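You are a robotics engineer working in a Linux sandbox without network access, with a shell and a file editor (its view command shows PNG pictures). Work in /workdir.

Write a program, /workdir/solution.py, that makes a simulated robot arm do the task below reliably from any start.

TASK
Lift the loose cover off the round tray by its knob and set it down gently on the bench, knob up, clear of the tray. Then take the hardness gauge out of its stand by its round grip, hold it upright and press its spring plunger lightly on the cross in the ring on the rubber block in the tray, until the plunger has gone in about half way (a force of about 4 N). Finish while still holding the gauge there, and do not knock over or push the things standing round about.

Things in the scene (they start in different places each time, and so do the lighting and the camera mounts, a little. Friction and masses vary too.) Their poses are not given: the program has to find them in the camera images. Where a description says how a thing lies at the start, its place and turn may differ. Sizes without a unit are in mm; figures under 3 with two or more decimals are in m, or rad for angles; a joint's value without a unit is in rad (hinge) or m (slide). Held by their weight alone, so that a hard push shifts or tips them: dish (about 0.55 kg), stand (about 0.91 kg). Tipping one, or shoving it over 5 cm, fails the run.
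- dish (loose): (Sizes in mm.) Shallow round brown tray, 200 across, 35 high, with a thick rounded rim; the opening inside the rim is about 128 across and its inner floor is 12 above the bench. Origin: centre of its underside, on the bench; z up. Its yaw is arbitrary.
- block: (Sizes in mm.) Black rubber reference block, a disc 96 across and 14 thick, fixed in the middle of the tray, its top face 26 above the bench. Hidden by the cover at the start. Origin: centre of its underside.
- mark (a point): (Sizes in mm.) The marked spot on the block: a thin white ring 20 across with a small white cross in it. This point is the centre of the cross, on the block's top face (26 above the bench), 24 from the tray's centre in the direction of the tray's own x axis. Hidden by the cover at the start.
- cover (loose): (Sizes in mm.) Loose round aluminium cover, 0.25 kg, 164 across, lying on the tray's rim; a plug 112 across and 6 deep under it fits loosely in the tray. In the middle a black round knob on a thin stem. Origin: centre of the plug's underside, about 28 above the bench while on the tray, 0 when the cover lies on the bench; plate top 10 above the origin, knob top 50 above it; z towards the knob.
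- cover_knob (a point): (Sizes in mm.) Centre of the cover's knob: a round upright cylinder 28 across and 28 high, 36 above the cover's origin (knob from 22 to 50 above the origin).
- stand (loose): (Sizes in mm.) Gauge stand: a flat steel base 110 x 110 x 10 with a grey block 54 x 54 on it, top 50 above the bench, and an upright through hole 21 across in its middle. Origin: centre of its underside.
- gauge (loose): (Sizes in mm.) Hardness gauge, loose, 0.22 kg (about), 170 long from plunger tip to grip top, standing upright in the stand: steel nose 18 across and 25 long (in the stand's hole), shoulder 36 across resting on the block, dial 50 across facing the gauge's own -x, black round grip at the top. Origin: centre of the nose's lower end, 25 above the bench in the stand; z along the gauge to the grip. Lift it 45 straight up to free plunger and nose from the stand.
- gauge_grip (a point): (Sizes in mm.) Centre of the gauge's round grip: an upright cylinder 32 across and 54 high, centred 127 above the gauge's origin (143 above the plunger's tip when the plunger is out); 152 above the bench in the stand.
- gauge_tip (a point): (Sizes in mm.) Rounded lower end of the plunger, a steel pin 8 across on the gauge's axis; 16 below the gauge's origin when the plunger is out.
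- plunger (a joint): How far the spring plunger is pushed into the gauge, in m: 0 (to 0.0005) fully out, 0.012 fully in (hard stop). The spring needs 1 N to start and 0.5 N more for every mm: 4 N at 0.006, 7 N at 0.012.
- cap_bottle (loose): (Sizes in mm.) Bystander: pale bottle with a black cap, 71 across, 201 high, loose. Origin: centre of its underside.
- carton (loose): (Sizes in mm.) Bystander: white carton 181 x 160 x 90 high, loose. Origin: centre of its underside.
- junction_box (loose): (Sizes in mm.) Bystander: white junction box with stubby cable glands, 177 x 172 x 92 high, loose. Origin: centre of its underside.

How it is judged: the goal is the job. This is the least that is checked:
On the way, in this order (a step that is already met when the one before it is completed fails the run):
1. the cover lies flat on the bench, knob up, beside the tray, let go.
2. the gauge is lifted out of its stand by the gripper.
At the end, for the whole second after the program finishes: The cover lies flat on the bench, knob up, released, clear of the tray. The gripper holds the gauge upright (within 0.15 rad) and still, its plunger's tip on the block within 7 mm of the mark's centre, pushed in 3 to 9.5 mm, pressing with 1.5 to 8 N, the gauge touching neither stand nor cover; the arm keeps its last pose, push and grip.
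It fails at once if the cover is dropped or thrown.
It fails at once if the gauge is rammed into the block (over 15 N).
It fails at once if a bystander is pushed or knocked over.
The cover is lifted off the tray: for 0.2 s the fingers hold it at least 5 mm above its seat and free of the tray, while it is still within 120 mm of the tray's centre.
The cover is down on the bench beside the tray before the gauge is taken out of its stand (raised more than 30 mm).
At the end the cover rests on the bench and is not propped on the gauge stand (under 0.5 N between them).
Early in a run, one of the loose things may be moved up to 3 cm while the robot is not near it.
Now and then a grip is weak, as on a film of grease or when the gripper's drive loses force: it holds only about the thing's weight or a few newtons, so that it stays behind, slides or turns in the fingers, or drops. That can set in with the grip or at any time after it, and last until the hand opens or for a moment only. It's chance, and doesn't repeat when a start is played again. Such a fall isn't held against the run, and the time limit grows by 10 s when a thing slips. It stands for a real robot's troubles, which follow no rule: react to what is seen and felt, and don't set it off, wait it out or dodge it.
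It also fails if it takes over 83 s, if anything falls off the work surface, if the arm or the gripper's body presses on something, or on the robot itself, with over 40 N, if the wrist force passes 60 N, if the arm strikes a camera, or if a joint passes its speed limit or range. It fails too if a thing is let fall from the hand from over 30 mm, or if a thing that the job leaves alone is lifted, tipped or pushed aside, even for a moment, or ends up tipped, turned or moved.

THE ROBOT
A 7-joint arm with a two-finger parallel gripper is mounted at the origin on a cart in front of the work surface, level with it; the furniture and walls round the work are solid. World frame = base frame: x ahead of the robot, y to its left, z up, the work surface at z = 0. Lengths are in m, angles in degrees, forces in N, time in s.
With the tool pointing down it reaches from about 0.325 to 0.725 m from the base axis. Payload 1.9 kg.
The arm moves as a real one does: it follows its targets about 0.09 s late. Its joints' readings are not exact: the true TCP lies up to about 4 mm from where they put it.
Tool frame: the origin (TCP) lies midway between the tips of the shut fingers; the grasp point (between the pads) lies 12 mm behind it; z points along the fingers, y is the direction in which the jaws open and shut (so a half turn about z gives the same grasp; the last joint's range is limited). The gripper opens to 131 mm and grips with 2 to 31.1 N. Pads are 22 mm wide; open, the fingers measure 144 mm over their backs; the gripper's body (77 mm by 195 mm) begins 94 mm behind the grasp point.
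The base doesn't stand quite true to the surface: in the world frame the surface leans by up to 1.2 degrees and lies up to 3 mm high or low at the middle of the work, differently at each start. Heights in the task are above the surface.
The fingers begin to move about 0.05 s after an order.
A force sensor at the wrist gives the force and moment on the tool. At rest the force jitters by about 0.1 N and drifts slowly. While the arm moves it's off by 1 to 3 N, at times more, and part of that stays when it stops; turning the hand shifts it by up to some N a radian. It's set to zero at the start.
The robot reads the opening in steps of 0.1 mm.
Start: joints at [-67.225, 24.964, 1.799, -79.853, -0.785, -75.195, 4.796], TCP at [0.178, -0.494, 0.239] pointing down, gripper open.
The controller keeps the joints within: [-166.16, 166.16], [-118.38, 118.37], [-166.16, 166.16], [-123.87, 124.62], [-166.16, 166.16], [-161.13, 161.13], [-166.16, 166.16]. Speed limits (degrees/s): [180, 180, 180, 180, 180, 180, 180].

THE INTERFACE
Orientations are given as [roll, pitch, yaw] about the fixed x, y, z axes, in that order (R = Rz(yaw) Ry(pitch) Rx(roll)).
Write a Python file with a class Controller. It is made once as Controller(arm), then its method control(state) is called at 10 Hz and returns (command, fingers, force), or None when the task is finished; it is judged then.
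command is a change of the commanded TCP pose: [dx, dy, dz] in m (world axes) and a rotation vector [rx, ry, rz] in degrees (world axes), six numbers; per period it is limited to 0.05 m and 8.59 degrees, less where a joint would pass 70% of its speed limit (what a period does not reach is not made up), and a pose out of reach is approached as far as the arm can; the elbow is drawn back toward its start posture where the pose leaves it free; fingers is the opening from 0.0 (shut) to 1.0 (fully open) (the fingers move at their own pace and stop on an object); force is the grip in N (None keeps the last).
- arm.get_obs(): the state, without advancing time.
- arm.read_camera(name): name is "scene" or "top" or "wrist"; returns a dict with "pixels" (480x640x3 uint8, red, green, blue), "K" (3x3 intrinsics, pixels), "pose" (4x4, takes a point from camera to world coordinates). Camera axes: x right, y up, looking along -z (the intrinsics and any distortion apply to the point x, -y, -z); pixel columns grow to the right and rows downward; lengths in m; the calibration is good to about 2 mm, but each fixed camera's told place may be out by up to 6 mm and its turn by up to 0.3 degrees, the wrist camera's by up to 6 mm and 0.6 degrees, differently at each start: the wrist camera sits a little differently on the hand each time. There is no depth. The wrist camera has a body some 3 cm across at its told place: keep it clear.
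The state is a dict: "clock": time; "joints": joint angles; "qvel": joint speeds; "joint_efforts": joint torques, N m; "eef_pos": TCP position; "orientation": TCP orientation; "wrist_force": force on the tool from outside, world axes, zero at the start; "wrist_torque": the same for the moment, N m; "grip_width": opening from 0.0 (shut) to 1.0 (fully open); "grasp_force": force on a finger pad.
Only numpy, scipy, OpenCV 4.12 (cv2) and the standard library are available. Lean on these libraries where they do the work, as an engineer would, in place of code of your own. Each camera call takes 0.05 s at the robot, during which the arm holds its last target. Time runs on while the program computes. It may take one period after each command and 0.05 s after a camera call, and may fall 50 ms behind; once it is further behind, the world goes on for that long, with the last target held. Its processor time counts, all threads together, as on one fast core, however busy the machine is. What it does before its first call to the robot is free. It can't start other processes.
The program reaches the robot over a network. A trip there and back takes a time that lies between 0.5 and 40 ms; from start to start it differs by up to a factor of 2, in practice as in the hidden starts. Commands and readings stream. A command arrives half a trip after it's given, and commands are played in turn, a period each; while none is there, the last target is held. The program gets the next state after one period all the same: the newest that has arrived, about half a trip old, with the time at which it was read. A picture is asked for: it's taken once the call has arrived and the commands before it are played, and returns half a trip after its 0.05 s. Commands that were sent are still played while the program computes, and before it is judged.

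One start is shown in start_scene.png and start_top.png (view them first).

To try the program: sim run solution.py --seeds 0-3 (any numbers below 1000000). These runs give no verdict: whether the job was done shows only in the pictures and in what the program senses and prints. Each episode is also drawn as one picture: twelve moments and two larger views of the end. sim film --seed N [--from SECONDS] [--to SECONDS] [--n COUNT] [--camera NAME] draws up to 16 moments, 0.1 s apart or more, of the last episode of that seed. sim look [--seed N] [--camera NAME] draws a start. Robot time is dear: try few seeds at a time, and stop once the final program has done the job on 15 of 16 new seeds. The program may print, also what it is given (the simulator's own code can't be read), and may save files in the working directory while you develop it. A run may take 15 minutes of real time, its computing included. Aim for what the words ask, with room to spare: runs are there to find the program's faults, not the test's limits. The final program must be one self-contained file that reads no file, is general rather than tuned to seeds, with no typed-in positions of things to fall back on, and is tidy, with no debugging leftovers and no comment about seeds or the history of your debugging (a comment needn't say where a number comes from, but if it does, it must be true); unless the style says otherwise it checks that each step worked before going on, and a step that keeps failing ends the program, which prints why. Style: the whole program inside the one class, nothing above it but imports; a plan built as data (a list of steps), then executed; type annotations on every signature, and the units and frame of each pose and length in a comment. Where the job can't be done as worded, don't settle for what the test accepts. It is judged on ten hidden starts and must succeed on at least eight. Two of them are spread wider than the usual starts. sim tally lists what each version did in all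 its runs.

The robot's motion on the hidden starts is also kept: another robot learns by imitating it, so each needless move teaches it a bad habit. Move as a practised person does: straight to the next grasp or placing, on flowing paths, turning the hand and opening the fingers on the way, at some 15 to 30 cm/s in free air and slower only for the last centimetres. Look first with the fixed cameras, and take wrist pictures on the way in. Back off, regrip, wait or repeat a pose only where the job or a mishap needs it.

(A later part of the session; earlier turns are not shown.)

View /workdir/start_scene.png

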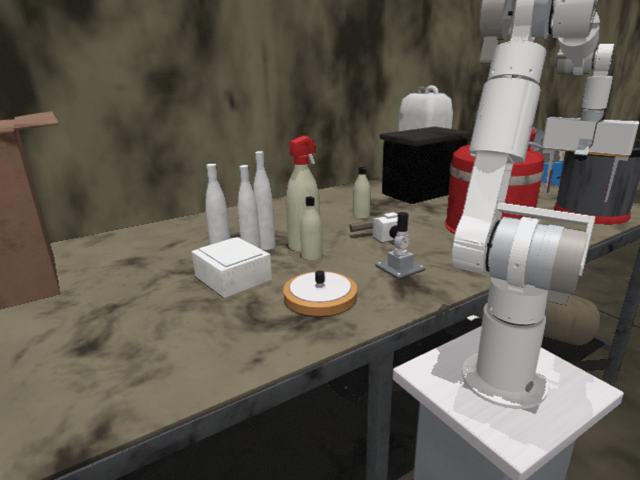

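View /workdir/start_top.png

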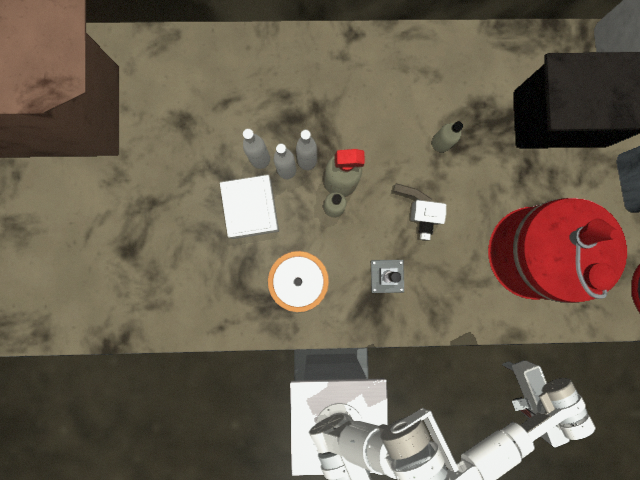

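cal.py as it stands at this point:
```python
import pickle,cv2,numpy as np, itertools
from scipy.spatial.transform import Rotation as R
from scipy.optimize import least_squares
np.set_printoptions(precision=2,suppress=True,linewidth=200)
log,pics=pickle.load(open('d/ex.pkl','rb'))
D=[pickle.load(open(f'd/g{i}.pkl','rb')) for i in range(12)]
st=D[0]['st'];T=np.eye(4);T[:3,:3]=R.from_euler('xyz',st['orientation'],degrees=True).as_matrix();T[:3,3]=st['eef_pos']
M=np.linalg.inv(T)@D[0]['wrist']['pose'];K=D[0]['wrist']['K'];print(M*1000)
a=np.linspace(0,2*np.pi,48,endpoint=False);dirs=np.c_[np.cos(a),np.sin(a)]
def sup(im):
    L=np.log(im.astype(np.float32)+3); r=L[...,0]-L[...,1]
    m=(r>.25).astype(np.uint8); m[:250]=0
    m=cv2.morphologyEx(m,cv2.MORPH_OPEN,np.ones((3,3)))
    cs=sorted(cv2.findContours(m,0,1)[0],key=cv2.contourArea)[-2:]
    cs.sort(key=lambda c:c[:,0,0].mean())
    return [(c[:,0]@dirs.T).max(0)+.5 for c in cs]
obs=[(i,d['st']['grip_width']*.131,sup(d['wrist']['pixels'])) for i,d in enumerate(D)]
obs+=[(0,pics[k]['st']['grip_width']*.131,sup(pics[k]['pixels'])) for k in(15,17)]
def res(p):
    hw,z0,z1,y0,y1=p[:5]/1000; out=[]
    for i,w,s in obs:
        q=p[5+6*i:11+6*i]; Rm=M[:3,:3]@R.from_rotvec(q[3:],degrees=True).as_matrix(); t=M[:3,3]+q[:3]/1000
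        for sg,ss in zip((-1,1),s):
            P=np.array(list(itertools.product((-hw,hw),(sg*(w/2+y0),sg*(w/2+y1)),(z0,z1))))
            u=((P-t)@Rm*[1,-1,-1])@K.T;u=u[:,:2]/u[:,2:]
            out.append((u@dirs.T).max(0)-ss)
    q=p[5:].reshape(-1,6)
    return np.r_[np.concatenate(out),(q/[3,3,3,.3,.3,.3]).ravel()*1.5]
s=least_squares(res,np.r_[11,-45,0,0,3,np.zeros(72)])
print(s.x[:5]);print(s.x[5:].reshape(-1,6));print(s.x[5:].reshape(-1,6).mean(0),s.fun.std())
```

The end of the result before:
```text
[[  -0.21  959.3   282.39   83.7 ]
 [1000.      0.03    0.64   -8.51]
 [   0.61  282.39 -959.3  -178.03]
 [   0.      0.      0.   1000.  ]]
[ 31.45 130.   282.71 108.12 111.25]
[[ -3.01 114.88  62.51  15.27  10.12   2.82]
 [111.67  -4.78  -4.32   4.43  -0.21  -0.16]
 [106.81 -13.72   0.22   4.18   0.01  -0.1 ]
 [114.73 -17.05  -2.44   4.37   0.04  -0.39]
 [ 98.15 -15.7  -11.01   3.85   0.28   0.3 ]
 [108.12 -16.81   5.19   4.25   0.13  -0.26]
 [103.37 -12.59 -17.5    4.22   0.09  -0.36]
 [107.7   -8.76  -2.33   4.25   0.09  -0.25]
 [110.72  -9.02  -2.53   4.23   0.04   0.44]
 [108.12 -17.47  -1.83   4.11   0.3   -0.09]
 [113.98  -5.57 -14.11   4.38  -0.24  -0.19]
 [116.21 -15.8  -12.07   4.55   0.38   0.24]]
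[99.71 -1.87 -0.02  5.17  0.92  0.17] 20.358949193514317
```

```bash
cd /workdir; sed -i 's/for k in(15,17)/for k in(2,17)/; s/np.r_\[11,-45,0,0,3,np.zeros(72)\])/np.r_[11,-45,0,0,3,np.zeros(72)],loss="soft_l1")/; s/m\[:250\]=0/m[:265]=0; m[:,:100]=0/' cal.py; python3 cal.py
```

```text
[[  -0.21  959.3   282.39   83.7 ]
 [1000.      0.03    0.64   -8.51]
 [   0.61  282.39 -959.3  -178.03]
 [   0.      0.      0.   1000.  ]]
[  9.88 -64.55  -2.76   0.14   2.66]
[[ 4.46 -1.27 -0.98  0.11 -0.01  0.34]
 [ 2.4   3.41  0.49  0.16 -0.21 -0.17]
 [-0.47 -0.86  1.8   0.21 -0.23 -0.05]
 [ 3.64 -2.62  1.48  0.02 -0.34 -0.29]
 [-4.   -1.8  -2.97  0.08 -0.    0.34]
 [-0.07 -2.21  3.82  0.25 -0.16 -0.2 ]
 [-1.28 -0.48 -5.27  0.28 -0.16 -0.32]
 [ 0.37  1.47  1.    0.12 -0.03 -0.24]
 [ 1.74  1.48  1.08  0.03 -0.02  0.44]
 [ 0.22 -2.53  1.13  0.09 -0.   -0.04]
 [ 3.93  3.12 -3.15 -0.   -0.24 -0.21]
 [ 4.66 -1.55 -2.31  0.19  0.19  0.25]]
[ 1.3  -0.32 -0.32  0.13 -0.1  -0.01] 0.5548933074170392
```

```bash
cd /workdir; cat > solution.py <<'E'
import itertools
from typing import Any, Callable, Iterator, NamedTuple, Optional

import cv2
import numpy as np
from scipy.ndimage import map_coordinates
from scipy.optimize import least_squares
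from scipy.spatial.transform import Rotation


class Controller:
    """Takes the cover off the tray, then presses the hardness gauge on the mark.

    Lengths are in m, angles in rad, forces in N, all in the world frame unless a
    comment says otherwise.
    A thing's pose is [x, y, z, tilt x, tilt y]: its origin, and the rotation vector
    that takes the world's z axis to its own.
    A hand pose is [x, y, z, tilt x, tilt y, yaw]: the TCP, and that same tilt applied
    to a hand that points down at the given yaw.
    """

    Order = tuple[np.ndarray, float, float]  # pose change (m, degrees), opening 0..1, grip N
    Flow = Iterator[Order]
    Floor = Callable[[np.ndarray], np.ndarray]  # world xy (n, 2) -> lowest allowed TCP z (n)

    class Mishap(Exception):
        """A step did not work."""

    class Step(NamedTuple):
        name: str
        act: Callable[[], Iterator]
        recover: Optional[Callable[[], Iterator]]  # run after a mishap
        resume: str  # the step at which the plan goes on after that

    class View(NamedTuple):
        log: np.ndarray  # logarithm of the red, green and blue values
        K: np.ndarray  # intrinsics, pixels
        eye: np.ndarray  # camera -> world, 4x4, m; camera looks along +z, y down
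        hand: np.ndarray  # tool -> world when the picture was taken, 4x4, m
        hidden: np.ndarray  # 1 where the fingers cover the picture

    class Part(NamedTuple):
        """A cylinder on a thing's z axis, whose outline shows in pictures."""
        radius: float  # m
        low: float  # m above the thing's origin
        high: float  # m above the thing's origin
        tone: tuple[float, float, float]  # log-colour weights; higher inside than outside
        facing: float = -1.0  # only the arc with at least this cosine toward the camera

    # Log-colour weights.
    PALE = (-1.0, 0.0, 1.5)
    DARK = (-1.0, 0.0, 0.0)
    BLUE = (-1.0, 0.0, 1.0)
    RED = (1.0, -1.0, 0.0)

    # The things; m, heights above each thing's own origin.
    PLATE = Part(0.082, 0.008, 0.010, PALE)
    KNOB = Part(0.014, 0.022, 0.050, DARK)
    GRIP = Part(0.016, 0.100, 0.154, DARK)
    SHOULDER = Part(0.018, 0.025, 0.025, PALE, 0.35)
    RING = Part(0.010, 0.0, 0.0, PALE)
    TIP = -0.016  # the gauge's tip with the plunger out
    COVER_HOLD = 0.022  # TCP on the cover's axis when it is held
    GAUGE_HOLD = 0.108  # TCP on the gauge's axis when it is held
    # m, heights above the bench.
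    TRAY_RADIUS, TRAY_TOP = 0.100, 0.035
    STAND_RADIUS, STAND_TOP = 0.078, 0.050
    COVER_SEAT, GAUGE_SEAT, BLOCK_TOP = 0.028, 0.025, 0.026
    BYSTANDER_TOP = 0.201
    SPRING = 500.0  # N/m
    PRESS = 4.0  # N

    # The robot.
    PERIOD = 0.1  # s
    START = (0.178, -0.494, 0.239)  # commanded TCP at the start, m, world
    REACH = (0.335, 0.715)  # m from the base axis
    STROKE = 0.131  # m between the open pads
    PAD = ((-0.0099, 0.0099), (0.0001, 0.0027), (-0.0645, -0.0028))  # m, tool; y from the jaw
    OPEN = 0.072  # m between the pads on the way to a grasp
    GRIP_FORCE = 28.0  # N
    SPEED = 0.28  # m/s in free air
    CREEP = 0.0015  # m per period when feeling for contact
    TRIES = 4

    # The map of the bench: world x and y of its first cell (m), cell size (m), shape.
    MAP_ORIGIN, MAP_CELL, MAP_SHAPE = np.array([0.10, -0.80]), 0.004, (200, 400)

    def __init__(self, arm: Any) -> None:
        self.arm = arm
        self.state: dict[str, Any] = {}
        self.pose = np.zeros(6)  # commanded hand pose
        self.queue = np.zeros((0, 6))  # changes of the hand pose, one row per coming period
        self.resting = 0  # periods since the hand was last told to move
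        self.opening = self.STROKE  # m, commanded
        self.holding: Optional[Controller.Part] = None
        self.mount = np.eye(4)  # wrist camera -> tool, as told, m
        self.true_mount = np.eye(4)  # the same, calibrated
        self.clearance = np.zeros(self.MAP_SHAPE)  # m from each map cell to a bystander
        self.bench_edge = 0.0  # m, world x
        self.tray = np.zeros(3)  # centre of its underside, m, world
        self.stand = np.zeros(3)  # centre of its underside, m, world
        self.cover = np.zeros(5)  # pose
        self.gauge = np.zeros(5)  # pose
        self.mark: Optional[np.ndarray] = None  # m, world
        self.in_hand = np.eye(4)  # held thing -> tool, m
        self.cover_off = False  # it has been lifted off its seat
        Step = self.Step
        self.plan = [
            Step("survey", self._survey, None, "survey"),
            Step("grasp cover", self._grasp_cover, self._refind_cover, "grasp cover"),
            Step("move cover", self._move_cover, self._refind_cover, "grasp cover"),
            Step("grasp gauge", self._grasp_gauge, self._back_off, "grasp gauge"),
            Step("draw gauge", self._draw_gauge, self._reseat_gauge, "grasp gauge"),
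            Step("aim gauge", self._aim_gauge, self._raise_gauge, "aim gauge"),
            Step("press", self._press, self._raise_gauge, "aim gauge"),
        ]
        self.flow = self._execute()

    def control(self, state: dict[str, Any]) -> Optional[Order]:
        self.state = state
        return next(self.flow, None)

    def _execute(self) -> Flow:
        """Run the plan; after a mishap, recover and go on at the step named for it."""
        names = [step.name for step in self.plan]
        failures = dict.fromkeys(names, 0)
        self.pose = np.r_[self.START, 0.0, 0.0, np.radians(self.state["orientation"][2])]
        index = 0
        while index < len(self.plan):
            step = self.plan[index]
            try:
                yield from step.act()
                index += 1
            except self.Mishap as mishap:
                print(f"{self.state['clock']:.1f} s, {step.name}: {mishap}")
                failures[step.name] += 1
                self._halt()
                try:
                    if failures[step.name] >= self.TRIES:
                        raise self.Mishap("it keeps failing")
                    if step.recover:
                        yield from step.recover()
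                except self.Mishap as reason:
                    print(f"giving up at '{step.name}': {reason}")
                    return
                index = names.index(step.resume)
        print("done: the gauge is pressed on the mark")

    # ---------------------------------------------------------------- steps

    def _survey(self) -> Flow:
        """Find the tray, the stand and the free bench; calibrate the wrist camera."""
        yield from self._wait(0 if self.resting == 0 and self.state["clock"] == 0 else 1)
        self._map_bench(self._look("top"))
        self._calibrate(self.arm.read_camera("wrist"))
        self.cover = np.r_[self.tray[:2], self.COVER_SEAT, 0.0, 0.0]
        self.gauge = np.r_[self.stand[:2], self.GAUGE_SEAT, 0.0, 0.0]

    def _grasp_cover(self) -> Flow:
        def sight(view: Controller.View) -> Optional[np.ndarray]:
            pose = self._locate(view, (self.PLATE, self.KNOB), self.cover, 0.05, 0.008,
                                0.05 if self.cover_off else 0.008)
            if pose is not None:
                self.cover = pose
                if not self.cover_off:
                    self.tray = pose[:3] - [0.0, 0.0, self.COVER_SEAT]
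            return pose

        yield from self._grasp(self.cover, self.KNOB, self.COVER_HOLD, sight)

    def _move_cover(self) -> Flow:
        """Carry the cover to a free place, lower it until the bench bears it, let go."""
        place = self._choose_place()
        level = self.tray[2]  # m, world z of the bench
        lifted = self.pose[2] + 0.015  # m, world z of the TCP
        over_rim = max(level + self.TRAY_TOP + self.COVER_HOLD + 0.028, lifted)
        start = self.pose[:2].copy()

        def floor(xy: np.ndarray) -> np.ndarray:
            away = np.linalg.norm(xy - start, axis=1)
            near_tray = self._distance(xy, self.tray) < self.TRAY_RADIUS + self.PLATE.radius + 0.01
            return np.select([away < 0.002, away < 0.015, near_tray], [-1.0, lifted, over_rim], -1.0)

        goal = self._hand_pose(np.r_[place, level + self.COVER_HOLD + 0.008])
        self._travel(goal, floor)
        self.cover_off = True
        yield from self._run(lambda: self.pose[2] >= lifted and self._to_go() < 0.035)
        cover = self._locate_held(self._look(), (self.PLATE, self.KNOB))
        if cover is None:
            raise self.Mishap("the cover is not in the hand")
        self._steer(self._carrying(np.r_[place, level + 0.008], 0.0, 0.06))
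        yield from self._lower(0.03, 2.0)
        yield from self._release()
        flat = self._locate(self._look(), (self.PLATE, self.KNOB),
                            np.r_[self._held()[:3, 3], 0.0, 0.0], 0.02, 0.008, 0.05)
        if flat is None or not self._is_parked(flat):
            raise self.Mishap("the cover does not lie flat beside the tray")
        self.cover = flat

    def _grasp_gauge(self) -> Flow:
        def sight(view: Controller.View) -> Optional[np.ndarray]:
            pose = self._locate(view, (self.GRIP,), self.gauge, 0.05, 0.004, 0.001)
            if pose is not None:
                self.gauge = pose
                self.stand = pose[:3] - [0.0, 0.0, self.GAUGE_SEAT]
            return pose

        yield from self._grasp(self.gauge, self.GRIP, self.GAUGE_HOLD, sight)

    def _draw_gauge(self) -> Flow:
        """Start the carry with a straight lift, and see that the gauge comes along."""
        gripped = self.pose[2]  # m, world z of the TCP
        before = self._held()[2, 3] - gripped
        self._route_gauge()
        yield from self._run(lambda: self.pose[2] > gripped + 0.028)
        view = self._look()
        gauge = self._locate_held(view, (self.GRIP,))
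        if gauge is None or gauge[2] - view.hand[2, 3] < before - 0.008:
            raise self.Mishap("the gauge slips in the fingers")
        self._sight_mark(view)

    def _aim_gauge(self) -> Flow:
        """Carry the tip to just above the mark, looking at both on the way."""
        if not len(self.queue):
            self._route_gauge()
        for distance in (0.20, 0.07, 0.004):  # m still to go
            if self._to_go() < distance - 0.04:
                continue
            yield from self._run(lambda: self._to_go() < distance)
            view = self._look()
            if self._locate_held(view, (self.GRIP, self.SHOULDER)) is None:
                raise self.Mishap("the gauge is not seen in the hand")
            self._sight_mark(view)
            self._steer(self._over_mark())
        if self.mark is None:
            raise self.Mishap("the mark was not seen")

    def _press(self) -> Flow:
        """Feel for the block, push until the spring gives the force, check by eye."""
        yield from self._run(lambda: self._push() > 6.0 + self.unloaded)
        free: list[float] = []  # N, readings with the tip still in the air
        good = 0
        lowest = self.pose[2] - 0.035  # m, world z of the TCP
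        while good < 4:
            reading = self._push()
            if len(free) < 3 or (reading < np.median(free) + 0.6 and self._tip()[2] > self.mark[2] - 0.001):
                free.append(reading)
            force = reading - np.median(free)
            wanted = self.state["eef_pos"][2] - (self.PRESS - force) / self.SPRING
            good = good + 1 if abs(force - self.PRESS) < 0.5 else 0
            if not good:
                self._add([0, 0, np.clip(0.6 * (wanted - self.pose[2]), -self.CREEP, self.CREEP), 0, 0, 0], 1)
            if self.pose[2] < lowest:
                raise self.Mishap("the force does not build up")
            yield self._tick()
        gauge = self._locate_held(self._look(), (self.GRIP, self.SHOULDER))
        if gauge is None:
            raise self.Mishap("the gauge is not seen in the hand")
        miss = self._tip() - self.mark
        print(f"pressing with {force:.1f} N; seen: tip {1000 * np.hypot(*miss[:2]):.1f} mm from "
              f"the cross, {-1000 * miss[2]:.1f} mm in, lean {np.hypot(*gauge[3:]):.3f} rad")
        if np.hypot(*miss[:2]) > 0.0045 or np.hypot(*gauge[3:]) > 0.1:
            raise self.Mishap("the gauge has shifted in the fingers")

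    # ----------------------------------------------------------- recoveries

    def _back_off(self) -> Flow:
        """Open the hand and rise to where the wrist camera has a good view."""
        yield from self._release()
        self._add([0, 0, 0.09, -self.pose[3], -self.pose[4], 0])
        yield from self._run()
        yield from self._wait(1)

    def _refind_cover(self) -> Flow:
        if self.holding and self._width() > self.holding.radius:
            yield from self._lower(0.10, 2.0)
        yield from self._back_off()
        yield from self._wait(2)
        view = self._look()
        guess = np.r_[self.pose[:2], self.tray[2] + 0.018, 0.0, 0.0]
        pose = self._locate(view, (self.PLATE, self.KNOB), guess, 0.15, 0.02, 0.2)
        if pose is None:
            raise self.Mishap("the cover is not to be seen")
        self.cover = pose

    def _reseat_gauge(self) -> Flow:
        """Let the gauge down into its stand again and open the hand for a fresh grip."""
        if self._width() > self.GRIP.radius:
            seat = self.stand[2] + self.GAUGE_SEAT
            self._add([0, 0, min(0.0, seat + 0.003 - self._held()[2, 3]), 0, 0, 0])
            yield from self._lower(0.008, 3.0)
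        yield from self._release()

    def _raise_gauge(self) -> Flow:
        if self._width() < self.GRIP.radius:
            raise self.Mishap("the gauge has fallen")
        self._add([0, 0, 0.03, 0, 0, 0])
        yield from self._run()

    # ------------------------------------------------------------- handling

    def _grasp(self, thing: np.ndarray, handle: Part, hold: float,
               sight: Callable[[View], Optional[np.ndarray]]) -> Flow:
        """Go to a thing's handle, correcting from wrist pictures on the way, and shut on it.

        hold: m from the thing's origin along its axis to the TCP.
        """
        def grasp_pose(pose: np.ndarray) -> np.ndarray:
            goal = self._hand_pose((self._frame(pose) @ [0.0, 0.0, hold, 1.0])[:3])
            goal[3:5] = pose[3:] if np.hypot(*pose[3:]) > 0.06 else 0.0
            return goal

        goal = grasp_pose(thing)
        top = thing[2] + handle.high  # m, world z
        start = self.pose.copy()

        def floor(xy: np.ndarray) -> np.ndarray:
            off = self._distance(xy, goal)
            low = np.maximum.reduce([
                np.where(off < 0.008, -1.0, top + np.minimum(0.02 + off, 0.045)),
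                np.where(self._distance(xy, self.stand) < 0.09, self.gauge[2] + 0.18, -1.0),
                np.where(self._room(xy) < 0.06, self.BYSTANDER_TOP + 0.025, -1.0)])
            low = np.where(off < 0.008, -1.0, low)
            leaving = self._distance(xy, start) < 0.09
            low = np.where(leaving & (low < 0.18), 0.0, low)
            low = np.where(leaving & (top > 0.1) & (self._distance(xy, self.stand) > 0.09)
                           & (self._room(xy) > 0.06), self.cover[2] + 0.065, low)
            return np.where(self._distance(xy, start) < 0.004, -1.0, low)

        self.opening = self.OPEN
        self._travel(goal, floor)
        seen = False
        for far in (True, False):
            if far and self._to_go() < 0.2:
                continue
            yield from self._run(lambda: self._to_go() < 0.13 if far else
                                 self._to_go() < 0.03 and self.pose[2] < top + 0.06)
            pose = sight(self._look())
            seen = pose is not None
            if seen:
                thing = pose
                self._steer(grasp_pose(pose))
        if not seen:
            raise self.Mishap("the wrist camera does not find it")
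        unloaded = self._push()
        yield from self._run(lambda: self._push() > unloaded + 8.0)
        if len(self.queue):
            raise self.Mishap("the fingers have run into something")
        self.opening = 0.0
        for _ in range(15):
            yield self._tick()
            if self.state["grasp_force"] > 0.5 * self.GRIP_FORCE or (
                    self._width() < 2 * handle.radius + 0.001 and self.resting > 6):
                break
        if abs(self._width() - 2 * handle.radius) > 0.004:
            raise self.Mishap(f"the fingers stopped at {1000 * self._width():.0f} mm")
        self.holding = handle
        self.in_hand = np.linalg.inv(self._hand_frame(self.pose)) @ self._frame(thing)
        self.in_hand[1, 3] = 0.0

    def _release(self) -> Flow:
        self.holding = None
        self.opening = self.OPEN
        for _ in range(10):
            if self._width() > 0.04:
                break
            yield self._tick()

    def _lower(self, depth: float, force: float) -> Flow:
        """Finish the queued move, then creep down at most depth (m) until force (N) is felt."""
        recent = [self._push()]
        lowest = self._end()[2] - depth
        while self._push() - np.median(recent[-5:]) < (force + 2.0 if len(self.queue) > 1 else force):
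            recent.append(self._push())
            if self.pose[2] < lowest:
                raise self.Mishap("nothing was felt below")
            if len(self.queue) <= 1:
                self.queue = np.vstack([self.queue, np.zeros((1, 6))])[:1]
                self.queue[0, 2] = -self.CREEP
            yield self._tick()
        self.queue = np.zeros((0, 6))
        self._add([0, 0, self.state["eef_pos"][2] - self.pose[2], 0, 0, 0], 1)

    def _route_gauge(self) -> None:
        """Queue the gauge's way from where it is to above the mark."""
        goal = self._over_mark()
        hang = self.pose[2] - self._tip()[2]  # m from the TCP down to the tip
        start = self.pose.copy()

        def floor(xy: np.ndarray) -> np.ndarray:
            away, off = self._distance(xy, start), self._distance(xy, goal)
            tip = np.select(
                [(away < 0.001) | (off < 0.004), off < 0.04, away < 0.008],
                [-1.0, self.tray[2] + self.BLOCK_TOP + 0.025, self.stand[2] + self.STAND_TOP + 0.006],
                self.stand[2] + self.STAND_TOP + 0.025)
            return tip + hang

        self.unloaded = self._push()
        self._travel(goal, floor, 0.075)

    def _over_mark(self) -> np.ndarray:
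        """The hand pose that holds the gauge upright with its tip just above the mark."""
        target = self.tray + [0.0, 0.0, self.BLOCK_TOP] if self.mark is None else self.mark
        return self._carrying(target + [0.0, 0.0, 0.007], self.TIP, 0.04)

    def _carrying(self, target: np.ndarray, along: float, slack: float) -> np.ndarray:
        """The hand pose that brings a point of the held thing to target (m, world).

        The point lies `along` (m) up its axis. A lean of over slack (rad) is taken out.
        """
        goal = self._hand_pose(target)
        lean = self._tilt((self._hand_frame(goal) @ self.in_hand)[:3, 2])
        if np.hypot(*lean) > slack:
            goal[3:5] = -lean
        point = self._hand_frame(goal) @ self.in_hand @ [0.0, 0.0, along, 1.0]
        goal[:3] += target - point[:3]
        return goal

    def _choose_place(self) -> np.ndarray:
        """World xy (m) for the cover: roomy, and little out of the hand's way."""
        xy = self._map_cells()[::2, ::2].reshape(-1, 2)
        radius = np.linalg.norm(xy, axis=1)
        tray_gap = self._distance(xy, self.tray) - self.TRAY_RADIUS - self.PLATE.radius
        xy = xy[(radius > self.REACH[0] + 0.02) & (radius < self.REACH[1] - 0.04) & (tray_gap > 0.035)
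                & (tray_gap < 0.3) & (xy[:, 0] > self.bench_edge + self.PLATE.radius + 0.015)]

        def gap(points: np.ndarray) -> np.ndarray:
            return np.minimum(self._room(points), self._distance(points, self.stand)
                              - self.STAND_RADIUS) - self.PLATE.radius

        here = self.pose[:2]
        way = here + np.linspace(0.3, 1.0, 8)[:, None, None] * (xy - here)
        way_gap = gap(way.reshape(-1, 2)).reshape(8, -1).min(axis=0)
        cost = (self._distance(xy, here) + 0.5 * self._distance(xy, self.stand)
                + 10 * np.maximum(0.06 - gap(xy), 0) + 10 * np.maximum(0.045 - way_gap, 0))
        best = np.argmin(cost)
        if way_gap[best] < 0.01:
            raise self.Mishap("there is no free place for the cover")
        return xy[best]

    def _is_parked(self, cover: np.ndarray) -> bool:
        """Whether a cover in this pose lies flat on the bench, clear of tray and stand."""
        return bool(np.hypot(*cover[3:]) < 0.07 and cover[2] < self.tray[2] + 0.012
                    and self._distance(cover[:2], self.tray) > self.TRAY_RADIUS + self.PLATE.radius + 0.015
                    and self._distance(cover[:2], self.stand) > self.STAND_RADIUS + self.PLATE.radius)

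    # --------------------------------------------------------------- motion

    def _tick(self) -> Order:
        """This period's order; also notices when a held thing has left the fingers."""
        if self.holding and self._width() < 2 * self.holding.radius - 0.006:
            self.holding = None
            raise self.Mishap("it has slipped out of the fingers")
        change = self.queue[0] if len(self.queue) else np.zeros(6)
        self.queue = self.queue[1:]
        self.resting = 0 if change.any() else self.resting + 1
        turn = self._hand_frame(self.pose + change)[:3, :3] @ self._hand_frame(self.pose)[:3, :3].T
        self.pose = self.pose + change
        command = np.r_[change[:3], Rotation.from_matrix(turn).as_rotvec(degrees=True)]
        return command, self.opening / self.STROKE, self.GRIP_FORCE

    def _run(self, until: Callable[[], bool] = lambda: False) -> Flow:
        while len(self.queue) and not until():
            yield self._tick()

    def _wait(self, periods: int) -> Flow:
        for _ in range(periods):
            yield self._tick()

    def _halt(self) -> None:
        """Drop the queued motion, braking over one period."""
        self.queue = 0.4 * self.queue[:1]

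    def _ease(self, length: float, periods: int = 0) -> np.ndarray:
        """Shares of a move of this length (m) done after each period: smooth start and stop."""
        cruise = abs(length) / self.SPEED / self.PERIOD
        ramp = min(4.0, 1.0 + np.sqrt(abs(length) / 0.007))
        periods = periods or int(np.ceil(max(cruise + ramp, 2 * ramp)))
        time = np.arange(periods) + 0.5
        speed = np.sin(np.pi / 2 * np.minimum(np.minimum(time, periods - time) / ramp, 1.0)) ** 2
        return np.cumsum(speed) / speed.sum()

    def _blend(self, path: np.ndarray, delay: int = 0) -> None:
        """Lay a path (hand pose offsets after each period) over the queued motion."""
        missing = max(0, delay + len(path) - len(self.queue))
        self.queue = np.vstack([self.queue, np.zeros((missing, 6))])
        self.queue[delay:delay + len(path)] += np.diff(path, axis=0, prepend=0.0)

    def _add(self, change: Any, periods: int = 0) -> None:
        """Lay a smooth change of the hand pose over the queued motion."""
        change = np.asarray(change, float)
        self._blend(np.outer(self._ease(self._length(change), periods), change))

    def _steer(self, goal: np.ndarray) -> None:
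        """Bend the queued motion so that it ends at this hand pose."""
        change = goal - self._end()
        self._add(change, max(len(self._ease(self._length(change))), min(len(self.queue) - 3, 6)))

    def _travel(self, goal: np.ndarray, floor: Floor, berth: float = 0.0) -> None:
        """Queue rise, crossing and descent to a hand pose, overlapped as far as floor allows.

        The crossing bows just enough to stay in reach and berth (m) from the bystanders.
        """
        start = self._end()
        change = (goal - start) * [1, 1, 0, 1, 1, 1]
        share = self._ease(self._length(change))
        side = np.array([-change[1], change[0]]) / max(np.hypot(*change[:2]), 0.1)

        def crossing(bow: float) -> np.ndarray:
            path = np.outer(share, change)
            path[:, :2] += np.outer(bow * np.sin(np.pi * share), side)
            return path

        def cost(bow: float) -> float:
            xy = start[:2] + crossing(bow)[:, :2]
            short = (np.maximum(self.REACH[0] - np.linalg.norm(xy, axis=1), 0)
                     + np.maximum(berth - self._room(xy), 0))
            return abs(bow) + 10 * short[(share > 0.15) & (share < 0.85)].max(initial=0.0)

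        path = crossing(min(np.linspace(-0.15, 0.15, 31), key=cost))
        lowest = floor(start[:2] + path[:, :2])
        top = max(lowest.max() + 0.003, start[2], goal[2])
        rise = (top - start[2]) * self._ease(top - start[2])
        fall = (goal[2] - top) * self._ease(goal[2] - top)
        ticks = np.arange(len(path))

        def clears(lead: int, lag: int) -> bool:
            height = (start[2] + rise[np.minimum(ticks + lead, len(rise) - 1)]
                      + np.r_[0.0, fall][np.clip(ticks - lag + 1, 0, len(fall))])
            return bool(np.all(height >= lowest))

        lead = next(n for n in range(len(rise)) if clears(n, len(path)))
        lag = next(n for n in range(max(0, len(path) + 1 - len(fall)), len(path) + 1) if clears(lead, n))
        up = np.eye(6)[2]
        self._blend(np.outer(rise, up))
        self._blend(path, lead)
        self._blend(np.outer(fall, up), lead + lag)

    def _end(self) -> np.ndarray:
        """The hand pose at which the queued motion ends."""
        return self.pose + self.queue.sum(axis=0)

    def _to_go(self) -> float:
        """Horizontal distance (m) to the end of the queued motion."""
        return float(np.hypot(*self.queue[:, :2].sum(axis=0)))

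    def _width(self) -> float:
        """Gap between the pads, m."""
        return self.state["grip_width"] * self.STROKE

    def _push(self) -> float:
        """Upward force on the hand, N."""
        return float(self.state["wrist_force"][2])

    # ------------------------------------------------------------- geometry

    @staticmethod
    def _length(change: np.ndarray) -> float:
        """Length (m) of a change of hand pose; a turn counts as an arc of 0.25 m radius."""
        return float(max(np.linalg.norm(change[:3]), 0.25 * np.linalg.norm(change[3:])))

    @staticmethod
    def _distance(xy: np.ndarray, point: np.ndarray) -> np.ndarray:
        """Horizontal distance, m."""
        return np.linalg.norm(xy - point[:2], axis=-1)

    @staticmethod
    def _tilt(axis: np.ndarray) -> np.ndarray:
        """x and y of the rotation vector (rad) that takes the world's z to a unit axis."""
        level = max(np.hypot(*axis[:2]), 1e-9)
        return np.array([-axis[1], axis[0]]) * np.arctan2(level, axis[2]) / level

    @staticmethod
    def _frame(pose: np.ndarray) -> np.ndarray:
        """Thing -> world, 4x4, m."""
        frame = np.eye(4)
        frame[:3, :3] = cv2.Rodrigues(np.array([pose[3], pose[4], 0.0]))[0]
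        frame[:3, 3] = pose[:3]
        return frame

    def _hand_frame(self, pose: np.ndarray) -> np.ndarray:
        """Tool -> world, 4x4, m."""
        frame = self._frame(pose)
        frame[:3, :3] = frame[:3, :3] @ Rotation.from_euler("xz", [np.pi, pose[5]]).as_matrix()
        return frame

    @staticmethod
    def _hand_pose(tcp: np.ndarray) -> np.ndarray:
        """The hand pointing down at tcp (m, world), its camera on the side away from the base."""
        return np.r_[tcp, 0.0, 0.0, np.arctan2(tcp[1], tcp[0])]

    def _read_hand(self) -> np.ndarray:
        """Tool -> world as the robot reads it, 4x4, m."""
        frame = np.eye(4)
        frame[:3, :3] = Rotation.from_euler("xyz", self.state["orientation"], degrees=True).as_matrix()
        frame[:3, 3] = self.state["eef_pos"]
        return frame

    def _held(self) -> np.ndarray:
        """Held thing -> world, 4x4, m."""
        return self._read_hand() @ self.in_hand

    def _tip(self) -> np.ndarray:
        """Where the held gauge's tip is with the plunger out; m, world."""
        return (self._held() @ [0.0, 0.0, self.TIP, 1.0])[:3]

    def _map_cells(self) -> np.ndarray:
        """World xy (m) of every map cell."""
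        return self.MAP_ORIGIN + self.MAP_CELL * np.moveaxis(np.indices(self.MAP_SHAPE), 0, -1)

    def _room(self, xy: np.ndarray) -> np.ndarray:
        """Distance (m) from world points to the nearest bystander."""
        return map_coordinates(self.clearance, ((xy - self.MAP_ORIGIN) / self.MAP_CELL).T,
                               order=1, mode="nearest")

    # --------------------------------------------------------------- vision

    def _look(self, camera: str = "wrist") -> View:
        shot = self.arm.read_camera(camera)
        eye = shot["pose"] @ np.diag([1.0, -1.0, -1.0, 1.0])
        view = self.View(self._log(shot["pixels"]), shot["K"], eye, np.eye(4),
                         np.zeros(shot["pixels"].shape[:2], np.uint8))
        if camera == "wrist":
            hand = eye @ np.linalg.inv(self.mount)
            view = view._replace(eye=hand @ self.true_mount, hand=hand)
            jaw = self._width() / 2
            for side in (-1, 1):  # each finger as a wedge; m, tool
                wedge = [(x, side * (jaw + y), z) for x in (-0.012, 0.012) for y, z in
                         ((-0.001, 0.001), (0.008, 0.001), (-0.001, -0.11), (0.02, -0.11))]
                pixels = self._project(view.K, self.true_mount, np.array(wedge))
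                cv2.fillConvexPoly(view.hidden, cv2.convexHull(pixels.astype(np.int32)), 1)
        return view

    @staticmethod
    def _log(pixels: np.ndarray) -> np.ndarray:
        return cv2.LUT(pixels, np.log(np.arange(256, dtype=np.float32) + 8))

    @staticmethod
    def _project(K: np.ndarray, eye: np.ndarray, points: np.ndarray) -> np.ndarray:
        """Pixels of points (m), given in the same frame as the camera pose eye."""
        rays = (points - eye[:3, 3]) @ (eye[:3, :3] @ K.T)
        return rays[..., :2] / rays[..., 2:]

    @staticmethod
    def _sample(image: np.ndarray, pixels: np.ndarray) -> np.ndarray:
        """Image values at an (n, m, 2) array of pixels."""
        return cv2.remap(image, pixels.astype(np.float32), None, cv2.INTER_LINEAR,
                         borderMode=cv2.BORDER_REPLICATE)

    def _calibrate(self, shot: dict[str, np.ndarray]) -> None:
        """Find how the wrist camera really sits on the hand from the two red pads."""
        self.mount = np.linalg.inv(self._read_hand()) @ shot["pose"] @ np.diag([1.0, -1.0, -1.0, 1.0])
        red = (self._log(shot["pixels"]) @ np.float32(self.RED) > 0.23).astype(np.uint8)
        red = cv2.morphologyEx(red, cv2.MORPH_OPEN, np.ones((3, 3), np.uint8))
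        blobs = [c[:, 0] for c in cv2.findContours(red, cv2.RETR_EXTERNAL, cv2.CHAIN_APPROX_NONE)[0]
                 if cv2.contourArea(c) > 800]
        if len(blobs) < 2:
            raise self.Mishap("the finger pads are not seen")
        angles = np.linspace(0, 2 * np.pi, 48, endpoint=False)
        directions = np.array([np.cos(angles), np.sin(angles)])
        pad = np.array(list(itertools.product(*self.PAD))) + [0.0, self._width() / 2, 0.0]
        pads = np.array([pad * [1, -1, 1], pad])
        extents = []
        for centre in self._project(shot["K"], self.mount, pads).mean(axis=1):
            blob = min(blobs, key=lambda b: np.linalg.norm(b.mean(axis=0) - centre))
            extents.append((blob @ directions).max(axis=0) + 0.5)

        def mount(error: np.ndarray) -> np.ndarray:
            """error: shift in units of 3 mm and turn in units of 0.005 rad, camera frame."""
            shift = np.eye(4)
            shift[:3, :3] = cv2.Rodrigues(0.005 * error[3:])[0]
            shift[:3, 3] = 0.003 * error[:3]
            return self.mount @ shift

        def misfit(error: np.ndarray) -> np.ndarray:
            model = (self._project(shot["K"], mount(error), pads) @ directions).max(axis=1)
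            return np.r_[(model - extents).ravel(), 1.5 * error]

        fit = least_squares(misfit, np.zeros(6), loss="soft_l1", ftol=1e-4)
        if np.median(np.abs(fit.fun)) > 1.5:
            raise self.Mishap("the finger pads do not fit their model")
        self.true_mount = mount(fit.x)

    def _map_bench(self, view: View) -> None:
        """From above: the bench's front edge, the tray, the stand and all else on the bench."""
        xy = self._map_cells()
        plan = self._sample(view.log, self._project(view.K, view.eye, np.dstack([xy, np.zeros(self.MAP_SHAPE)])))
        plan = cv2.GaussianBlur(plan, (0, 0), 0.7)
        rows = np.median(plan[..., 1], axis=1)
        near = int((self.REACH[0] + 0.05 - self.MAP_ORIGIN[0]) / self.MAP_CELL)
        edge = int(np.argmax(rows[2:near + 2] - rows[:near])) + 1
        self.bench_edge = float(xy[edge, 0, 0])
        plan -= np.median(plan[edge:].reshape(-1, 3)[::7], axis=0)
        blue, red, light = plan @ np.float32(self.BLUE), plan @ np.float32(self.RED), plan[..., 1]
        on_bench = xy[..., 0] > self.bench_edge + 0.012
        in_reach = (xy[..., 0] > self.bench_edge + 0.04) & (np.linalg.norm(xy, axis=2) < self.REACH[1] + 0.03)

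        def best(mask: np.ndarray, inner: float, outer: float, name: str) -> np.ndarray:
            """World xy (m) where mask best fills a ring of these radii (m) and stays out around it."""
            radius = self.MAP_CELL * np.hypot(*(np.indices((61, 61)) - 30))
            ring = (radius >= inner) & (radius < outer)
            around = ~ring & (radius < outer + 0.02)
            score = cv2.filter2D(np.float32(mask & on_bench), -1, ring / ring.sum() - 0.7 * around / around.sum())
            score *= in_reach
            if score.max() < 0.3:
                raise self.Mishap(f"the {name} is not seen from above")
            return xy[score > score.max() - 0.03].mean(axis=0)

        def below(seen: np.ndarray, height: float) -> np.ndarray:
            """The bench point (m, world) under a thing of this height that shows at seen on the map."""
            return np.r_[seen + (view.eye[:2, 3] - seen) * height / view.eye[2, 3], 0.0]

        tray = best((blue < -0.25) & (light > 0.0), self.PLATE.radius, self.TRAY_RADIUS + 0.002, "tray")
        stand = best((blue > 0.17) & (light < 0.55), 0.0, 0.062, "stand")
        self.tray, self.stand = below(tray, self.TRAY_TOP), below(stand, 0.01)
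        other = ((np.abs(blue) > 0.2) | (red < -0.04) | (red > 0.12) | (light > 0.45)) & on_bench
        other &= (self._distance(xy, tray) > self.TRAY_RADIUS + 0.012) & (
            self._distance(xy, stand) > self.STAND_RADIUS + 0.008)
        other = cv2.morphologyEx(other.astype(np.uint8), cv2.MORPH_OPEN, np.ones((3, 3), np.uint8))
        self.clearance = self.MAP_CELL * cv2.distanceTransform(1 - other, cv2.DIST_L2, 5)

    def _outline(self, view: View, part: Part, pose: np.ndarray) -> tuple[np.ndarray, np.ndarray]:
        """A part's outline: its points (m, thing's frame) and their outward normals in the picture."""
        frame = self._frame(pose)
        angles = np.linspace(0, 2 * np.pi, 48, endpoint=False)
        radial = np.column_stack([np.cos(angles), np.sin(angles), np.zeros(48)])
        eye = (view.eye[:3, 3] - frame[:3, 3]) @ frame[:3, :3]
        side_seen = radial @ eye > part.radius
        points = part.radius * radial + np.outer(np.where(side_seen, part.low, part.high), [0, 0, 1])
        local = np.linalg.inv(frame) @ view.eye
        pixels = self._project(view.K, local, points)
        tangent = self._project(view.K, local, points + 1e-4 * np.cross([0, 0, 1], radial)) - pixels
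        normals = tangent[:, ::-1] * [-1, 1] / np.linalg.norm(tangent, axis=1, keepdims=True)
        keep = radial @ eye >= part.facing * np.hypot(*eye[:2]) - 1e-9
        return points[keep], normals[keep]

    def _visible(self, view: View, pixels: np.ndarray) -> np.ndarray:
        inside = np.all((pixels > 3) & (pixels < np.array(view.hidden.shape[::-1]) - 4), axis=-1)
        cells = np.where(inside[..., None], pixels, 0).astype(int)
        return inside & (view.hidden[cells[..., 1], cells[..., 0]] == 0)

    def _locate(self, view: View, parts: tuple[Part, ...], guess: np.ndarray, reach: float,
                rise: float, lean: float, slide: bool = False) -> Optional[np.ndarray]:
        """The pose of a thing whose parts' outlines match the picture, or None.

        It is sought within reach (m) of the guessed pose: sideways, or down its own axis if
        slide is set. rise (m) and lean (rad) say how far off the guess's height and tilt may be.
        """
        tones = [cv2.transform(view.log, np.float32([part.tone])) for part in parts]
        pitch = max(min(parts[0].radius / 7, 0.005), reach / 30)  # m
        if slide:
            shifts = np.outer(np.arange(-reach, 0.012, 0.002), self._frame(guess)[:3, 2])
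        else:
            steps = np.arange(-reach, reach + pitch / 2, pitch)
            shifts = np.dstack([*np.meshgrid(steps, steps), np.zeros((len(steps),) * 2)]).reshape(-1, 3)
        points, normals = (a[::2] for a in self._outline(view, parts[0], guess))
        frame = self._frame(guess)
        pixels = self._project(view.K, view.eye, shifts[:, None] + points @ frame[:3, :3].T + frame[:3, 3])
        gap = max(1.3, pitch * view.K[0, 0] / np.linalg.norm(view.eye[:3, 3] - guess[:3]))  # pixels
        contrast = self._sample(tones[0], pixels - gap * normals) - self._sample(tones[0], pixels + gap * normals)
        score = (np.clip(contrast, -0.8, 0.8) * self._visible(view, pixels)).sum(axis=1)
        start = guess + np.r_[shifts[np.argmax(score)], 0.0, 0.0]

        spread = np.array([0.02, 0.02, rise, lean, lean])
        pose = start
        wide = 14 if lean > 0.1 else 7
        for span in (wide, 5, 3) if lean > 0.1 else (wide, 3):  # pixels searched to either side
            offsets = np.arange(-span - 1, span + 1.1, 0.5)
            edges, expected = [], []
            local = np.linalg.inv(self._frame(pose)) @ view.eye
            for part, tone in zip(parts, tones):
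                points, normals = self._outline(view, part, pose)
                pixels = self._project(view.K, local, points)
                profile = self._sample(tone, pixels[:, None] + offsets[:, None] * normals[:, None])
                drop = profile[:, :-4] - profile[:, 4:]
                peak = drop.max(axis=1, keepdims=True)
                weight = (np.maximum(drop - 0.6 * peak, 0) + 1e-9) * (
                    np.abs(np.arange(drop.shape[1]) - drop.argmax(axis=1)[:, None]) <= 3)
                shift = weight @ offsets[2:-2] / weight.sum(axis=1)
                visible = self._visible(view, pixels)
                found = visible & (peak[:, 0] > 0.15)
                edges.append((points[found], normals[found], (pixels + shift[:, None] * normals)[found]))
                expected.append(max(visible.sum(), 0.5 * len(points)))
            points, normals, targets = (np.concatenate(column) for column in zip(*edges))

            def misfit(step: np.ndarray) -> np.ndarray:
                local = np.linalg.inv(self._frame(start + step * spread)) @ view.eye
                across = ((self._project(view.K, local, points) - targets) * normals).sum(axis=1)
                return np.r_[across, step]

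            def loss(squares: np.ndarray) -> np.ndarray:
                """Cauchy loss for the edge points, squares for the prior."""
                inverse = np.r_[np.full(len(points), (4.0 / span) ** 2), np.full(5, 1e-6)]
                t = 1 + inverse * squares
                return np.array([np.log(t) / inverse, 1 / t, -inverse / t ** 2])

            fit = least_squares(misfit, (pose - start) / spread, loss=loss, ftol=1e-3, max_nfev=12)
            pose = start + fit.x * spread
        fits = np.split(np.abs(fit.fun[:-5]) < 1.5, np.cumsum([len(edge[0]) for edge in edges])[:-1])
        support = [part_fits.sum() / count for part_fits, count in zip(fits, expected)]
        self.support = support
        return pose if support[0] > 0.6 and min(support) > 0.35 else None

    def _locate_held(self, view: View, parts: tuple[Part, ...]) -> Optional[np.ndarray]:
        """Measure how the held thing sits in the hand; returns its pose, or None."""
        frame = view.hand @ self.in_hand
        guess = np.r_[frame[:3, 3], self._tilt(frame[:3, 2])]
        pose = self._locate(view, parts, guess, 0.05, 0.003, 0.06 if len(parts) > 1 else 0.002, slide=True)
        if pose is not None:
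            self.in_hand = np.linalg.inv(view.hand) @ self._frame(pose)
        return pose

    def _sight_mark(self, view: View) -> None:
        guess = np.r_[self.tray[:2], self.tray[2] + self.BLOCK_TOP, 0.0, 0.0]
        pose = self._locate(view, (self.RING,), guess, 0.04, 0.0002, 0.001)
        if pose is not None and self.support[0] > 0.8:
            self.mark = pose[:3]
E
cat > off.py <<'E'
import pickle,cv2,numpy as np,time
from solution import Controller as C
np.set_printoptions(precision=1,suppress=True,linewidth=200)
class Arm:
    def read_camera(s,n): return s.d[n]
a=Arm(); ims=[]
for i in range(11,-1,-1):
    a.d=pickle.load(open(f'd/g{i}.pkl','rb')); c=C(a); c.state=a.d['st']; t=time.time()
    list(c._survey()); t=time.time()-t
    c.pose[:2]=c.tray[:2]; t2=time.time(); p=c._choose_place(); t2=time.time()-t2
    print(i,'%.3f %.3f'%(t,t2),c.tray*1e3,c.stand*1e3,c.bench_edge,(c.true_mount-c.mount)[:3,3]*1e3,p*1e3)
    v=c._look('top'); xy=c._map_cells(); im=c._sample(a.d['top']['pixels'],c._project(v.K,v.eye,np.dstack([xy,0*xy[...,0]])))[...,::-1].copy()
    im[c.clearance==0]=im[c.clearance==0]//2+np.uint8([120,0,120])
    for q,r in((c.tray,.1),(c.stand,.078),(p,.082)): cv2.circle(im,tuple(((q[:2]-c.MAP_ORIGIN)/.004).round().astype(int)[::-1].tolist()),int(r/.004),(0,255,0),1)
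    ims.append(im[::-1,::-1])
cv2.imwrite('d/rect.png',cv2.resize(np.vstack([np.hstack(ims[i:i+3]) for i in range(0,12,3)]),None,fx=1.5,fy=1.5))
log,pics=pickle.load(open('d/ex.pkl','rb'))
def V(k):
    a.d={'wrist':pics[k]}; c.state=pics[k]['st']; return c._look()
def show(k,n,p,t): print(k,n,None if p is None else p*1e3,np.round(c.support,2)*100,'%.0f ms'%((time.time()-t)*1e3))
for k in (2,3,4,5,6,7):
    t=time.time(); show(k,'cover',c._locate(V(k),(c.PLATE,c.KNOB),c.cover+[.02,-.02,0,0,0],.05,.008,.008),t)
for k in (12,13):
    t=time.time(); show(k,'cover',c._locate(V(k),(c.PLATE,c.KNOB),np.r_[.4,.3,.018,0,0],.15,.02,.2),t)
for k in (2,14,15,16,17,18):
    t=time.time(); p=c._locate(V(k),(c.GRIP,),c.gauge+[.02,-.02,0,0,0],.05,.004,.001); show(k,'gauge',p,t)
c.in_hand=np.linalg.inv(V(18).hand)@c._frame(p)
for k in (19,20,21,22,23,26,27):
    t=time.time(); show(k,'held',c._locate_held(V(k),(c.GRIP,c.SHOULDER)),t); print('    ',(c.in_hand@[0,0,-.016,1])*1e3)
for k in (12,13,14,15,16,17,19,20,21,22,23,26):
    c.mark=None;t=time.time(); c._sight_mark(V(k)); show(k,'mark',c.mark,t)
E
OMP_NUM_THREADS=1 python3 off.py
```

View /workdir/d/rect.png

```text
11 0.128 0.004 [ 486.2 -112.     0. ] [519.8 227.    0. ] 0.252 [ 4.8 -1.8 -2.4] [364.  72.]
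10 0.078 0.004 [ 422.6 -104.8    0. ] [504.2 193.1   0. ] 0.256 [ 3.9  3.1 -3.2] [ 452. -320.]
9 0.070 0.004 [ 500.6 -245.2    0. ] [500.2 265.7   0. ] 0.264 [ 0.3 -2.5  1.1] [500. -24.]
8 0.068 0.003 [445.5 259.9   0. ] [ 615.4 -271.9    0. ] 0.256 [1.8 1.5 1.1] [524.  56.]
7 0.071 0.003 [ 504.3 -212.4    0. ] [364.5 279.9   0. ] 0.264 [0.4 1.5 1. ] [452.   0.]
6 0.073 0.004 [497.2 -53.4   0. ] [388.6 260.2   0. ] 0.248 [-1.2 -0.4 -5.3] [ 348. -216.]
5 0.074 0.004 [ 573.3 -230.3    0. ] [460.5  44.    0. ] 0.256 [ 0.3 -2.3  4. ] [ 364. -160.]
4 0.085 0.005 [ 504.1 -242.1    0. ] [566.3 195.5   0. ] 0.256 [-3.8 -1.8 -3. ] [524. -24.]
3 0.097 0.006 [490.9 106.9   0. ] [ 514.6 -178.2    0. ] 0.26 [ 3.7 -2.6  1.4] [380. 296.]
2 0.091 0.006 [519.5 179.1   0. ] [ 503.5 -242.7    0. ] 0.26 [-0.4 -0.8  1.8] [436. -24.]
1 0.103 0.004 [493.4 191.3   0. ] [ 490.4 -186.5    0. ] 0.252 [2.3 3.2 0.6] [372.   8.]
0 0.099 0.004 [539.4 192.6   0. ] [ 486.8 -126.6    0. ] 0.264 [ 4.8 -1.  -0.8] [364.  64.]
2 cover None [100.  25.] 33 ms
3 cover None [100.  31.] 24 ms
4 cover None [100.  33.] 22 ms
5 cover [532.3 184.8  24.2 -10.4  14.1] [100.  40.] 23 ms
6 cover [532.3 184.8  24.  -12.9  16.8] [100.  42.] 26 ms
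7 cover None [100.  11.] 31 ms
12 cover [364.2 341.4  -0.5   2.7  32.3] [100.  56.] 76 ms
13 cover [363.1 341.4  -1.3  41.9  27. ] [100.  50.] 32 ms
2 gauge [ 477.9 -137.6    6.1   -0.1    0.1] [92.] 28 ms
14 gauge [ 477.2 -143.1    5.7   -0.2    0. ] [100.] 23 ms
15 gauge [ 475.8 -132.1    9.6    0.1    0.2] [100.] 23 ms
16 gauge [ 474.3 -131.9    7.8    0.1    0.2] [96.] 23 ms
17 gauge [ 474.  -131.9    9.7    0.2    0.1] [100.] 22 ms
18 gauge [ 474.7 -128.8    9.8   -0.1    0.1] [100.] 24 ms
19 held [ 472.6 -129.3   74.9   -2.6   28.2] [100.  72.] 15 ms
     [ -14.9    1.8  143.4 1000. ]
20 held [495.1 -13.4  67.3  -3.  -16.2] [100.  72.] 16 ms
     [ -11.2    0.9  147.6 1000. ]
21 held [511.9  77.7  63.4   2.6 -21.8] [100.  79.] 13 ms
     [ -10.6    0.5  148.1 1000. ]
22 held [521.8 142.4  60.7   8.  -22. ] [100.  84.] 12 ms
     [ -10.5    0.9  148.4 1000. ]
23 held [531.3 184.   59.6   3.3 -26.9] [100. 100.] 14 ms
     [ -10.2    1.5  148.6 1000. ]
26 held [531.1 184.2  39.3   4.5 -27.1] [100. 100.] 12 ms
     [ -10.2    1.4  148.8 1000. ]
27 held [531.2 184.   15.5   2.8 -27. ] [100. 100.] 12 ms
     [ -10.3    1.6  148.7 1000. ]
12 mark None [71.] 22 ms
13 mark None [67.] 21 ms
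14 mark None [65.] 21 ms
15 mark [509.4 175.2  26. ] [98.] 20 ms
16 mark [509.4 173.9  26. ] [98.] 19 ms
17 mark None [58.] 20 ms
19 mark [509.2 174.   26. ] [98.] 21 ms
20 mark None [71.] 23 ms
21 mark [511.2 175.8  26. ] [83.] 20 ms
22 mark [512.  175.3  26. ] [100.] 20 ms
23 mark None [29.] 19 ms
26 mark None [27.] 20 ms
```

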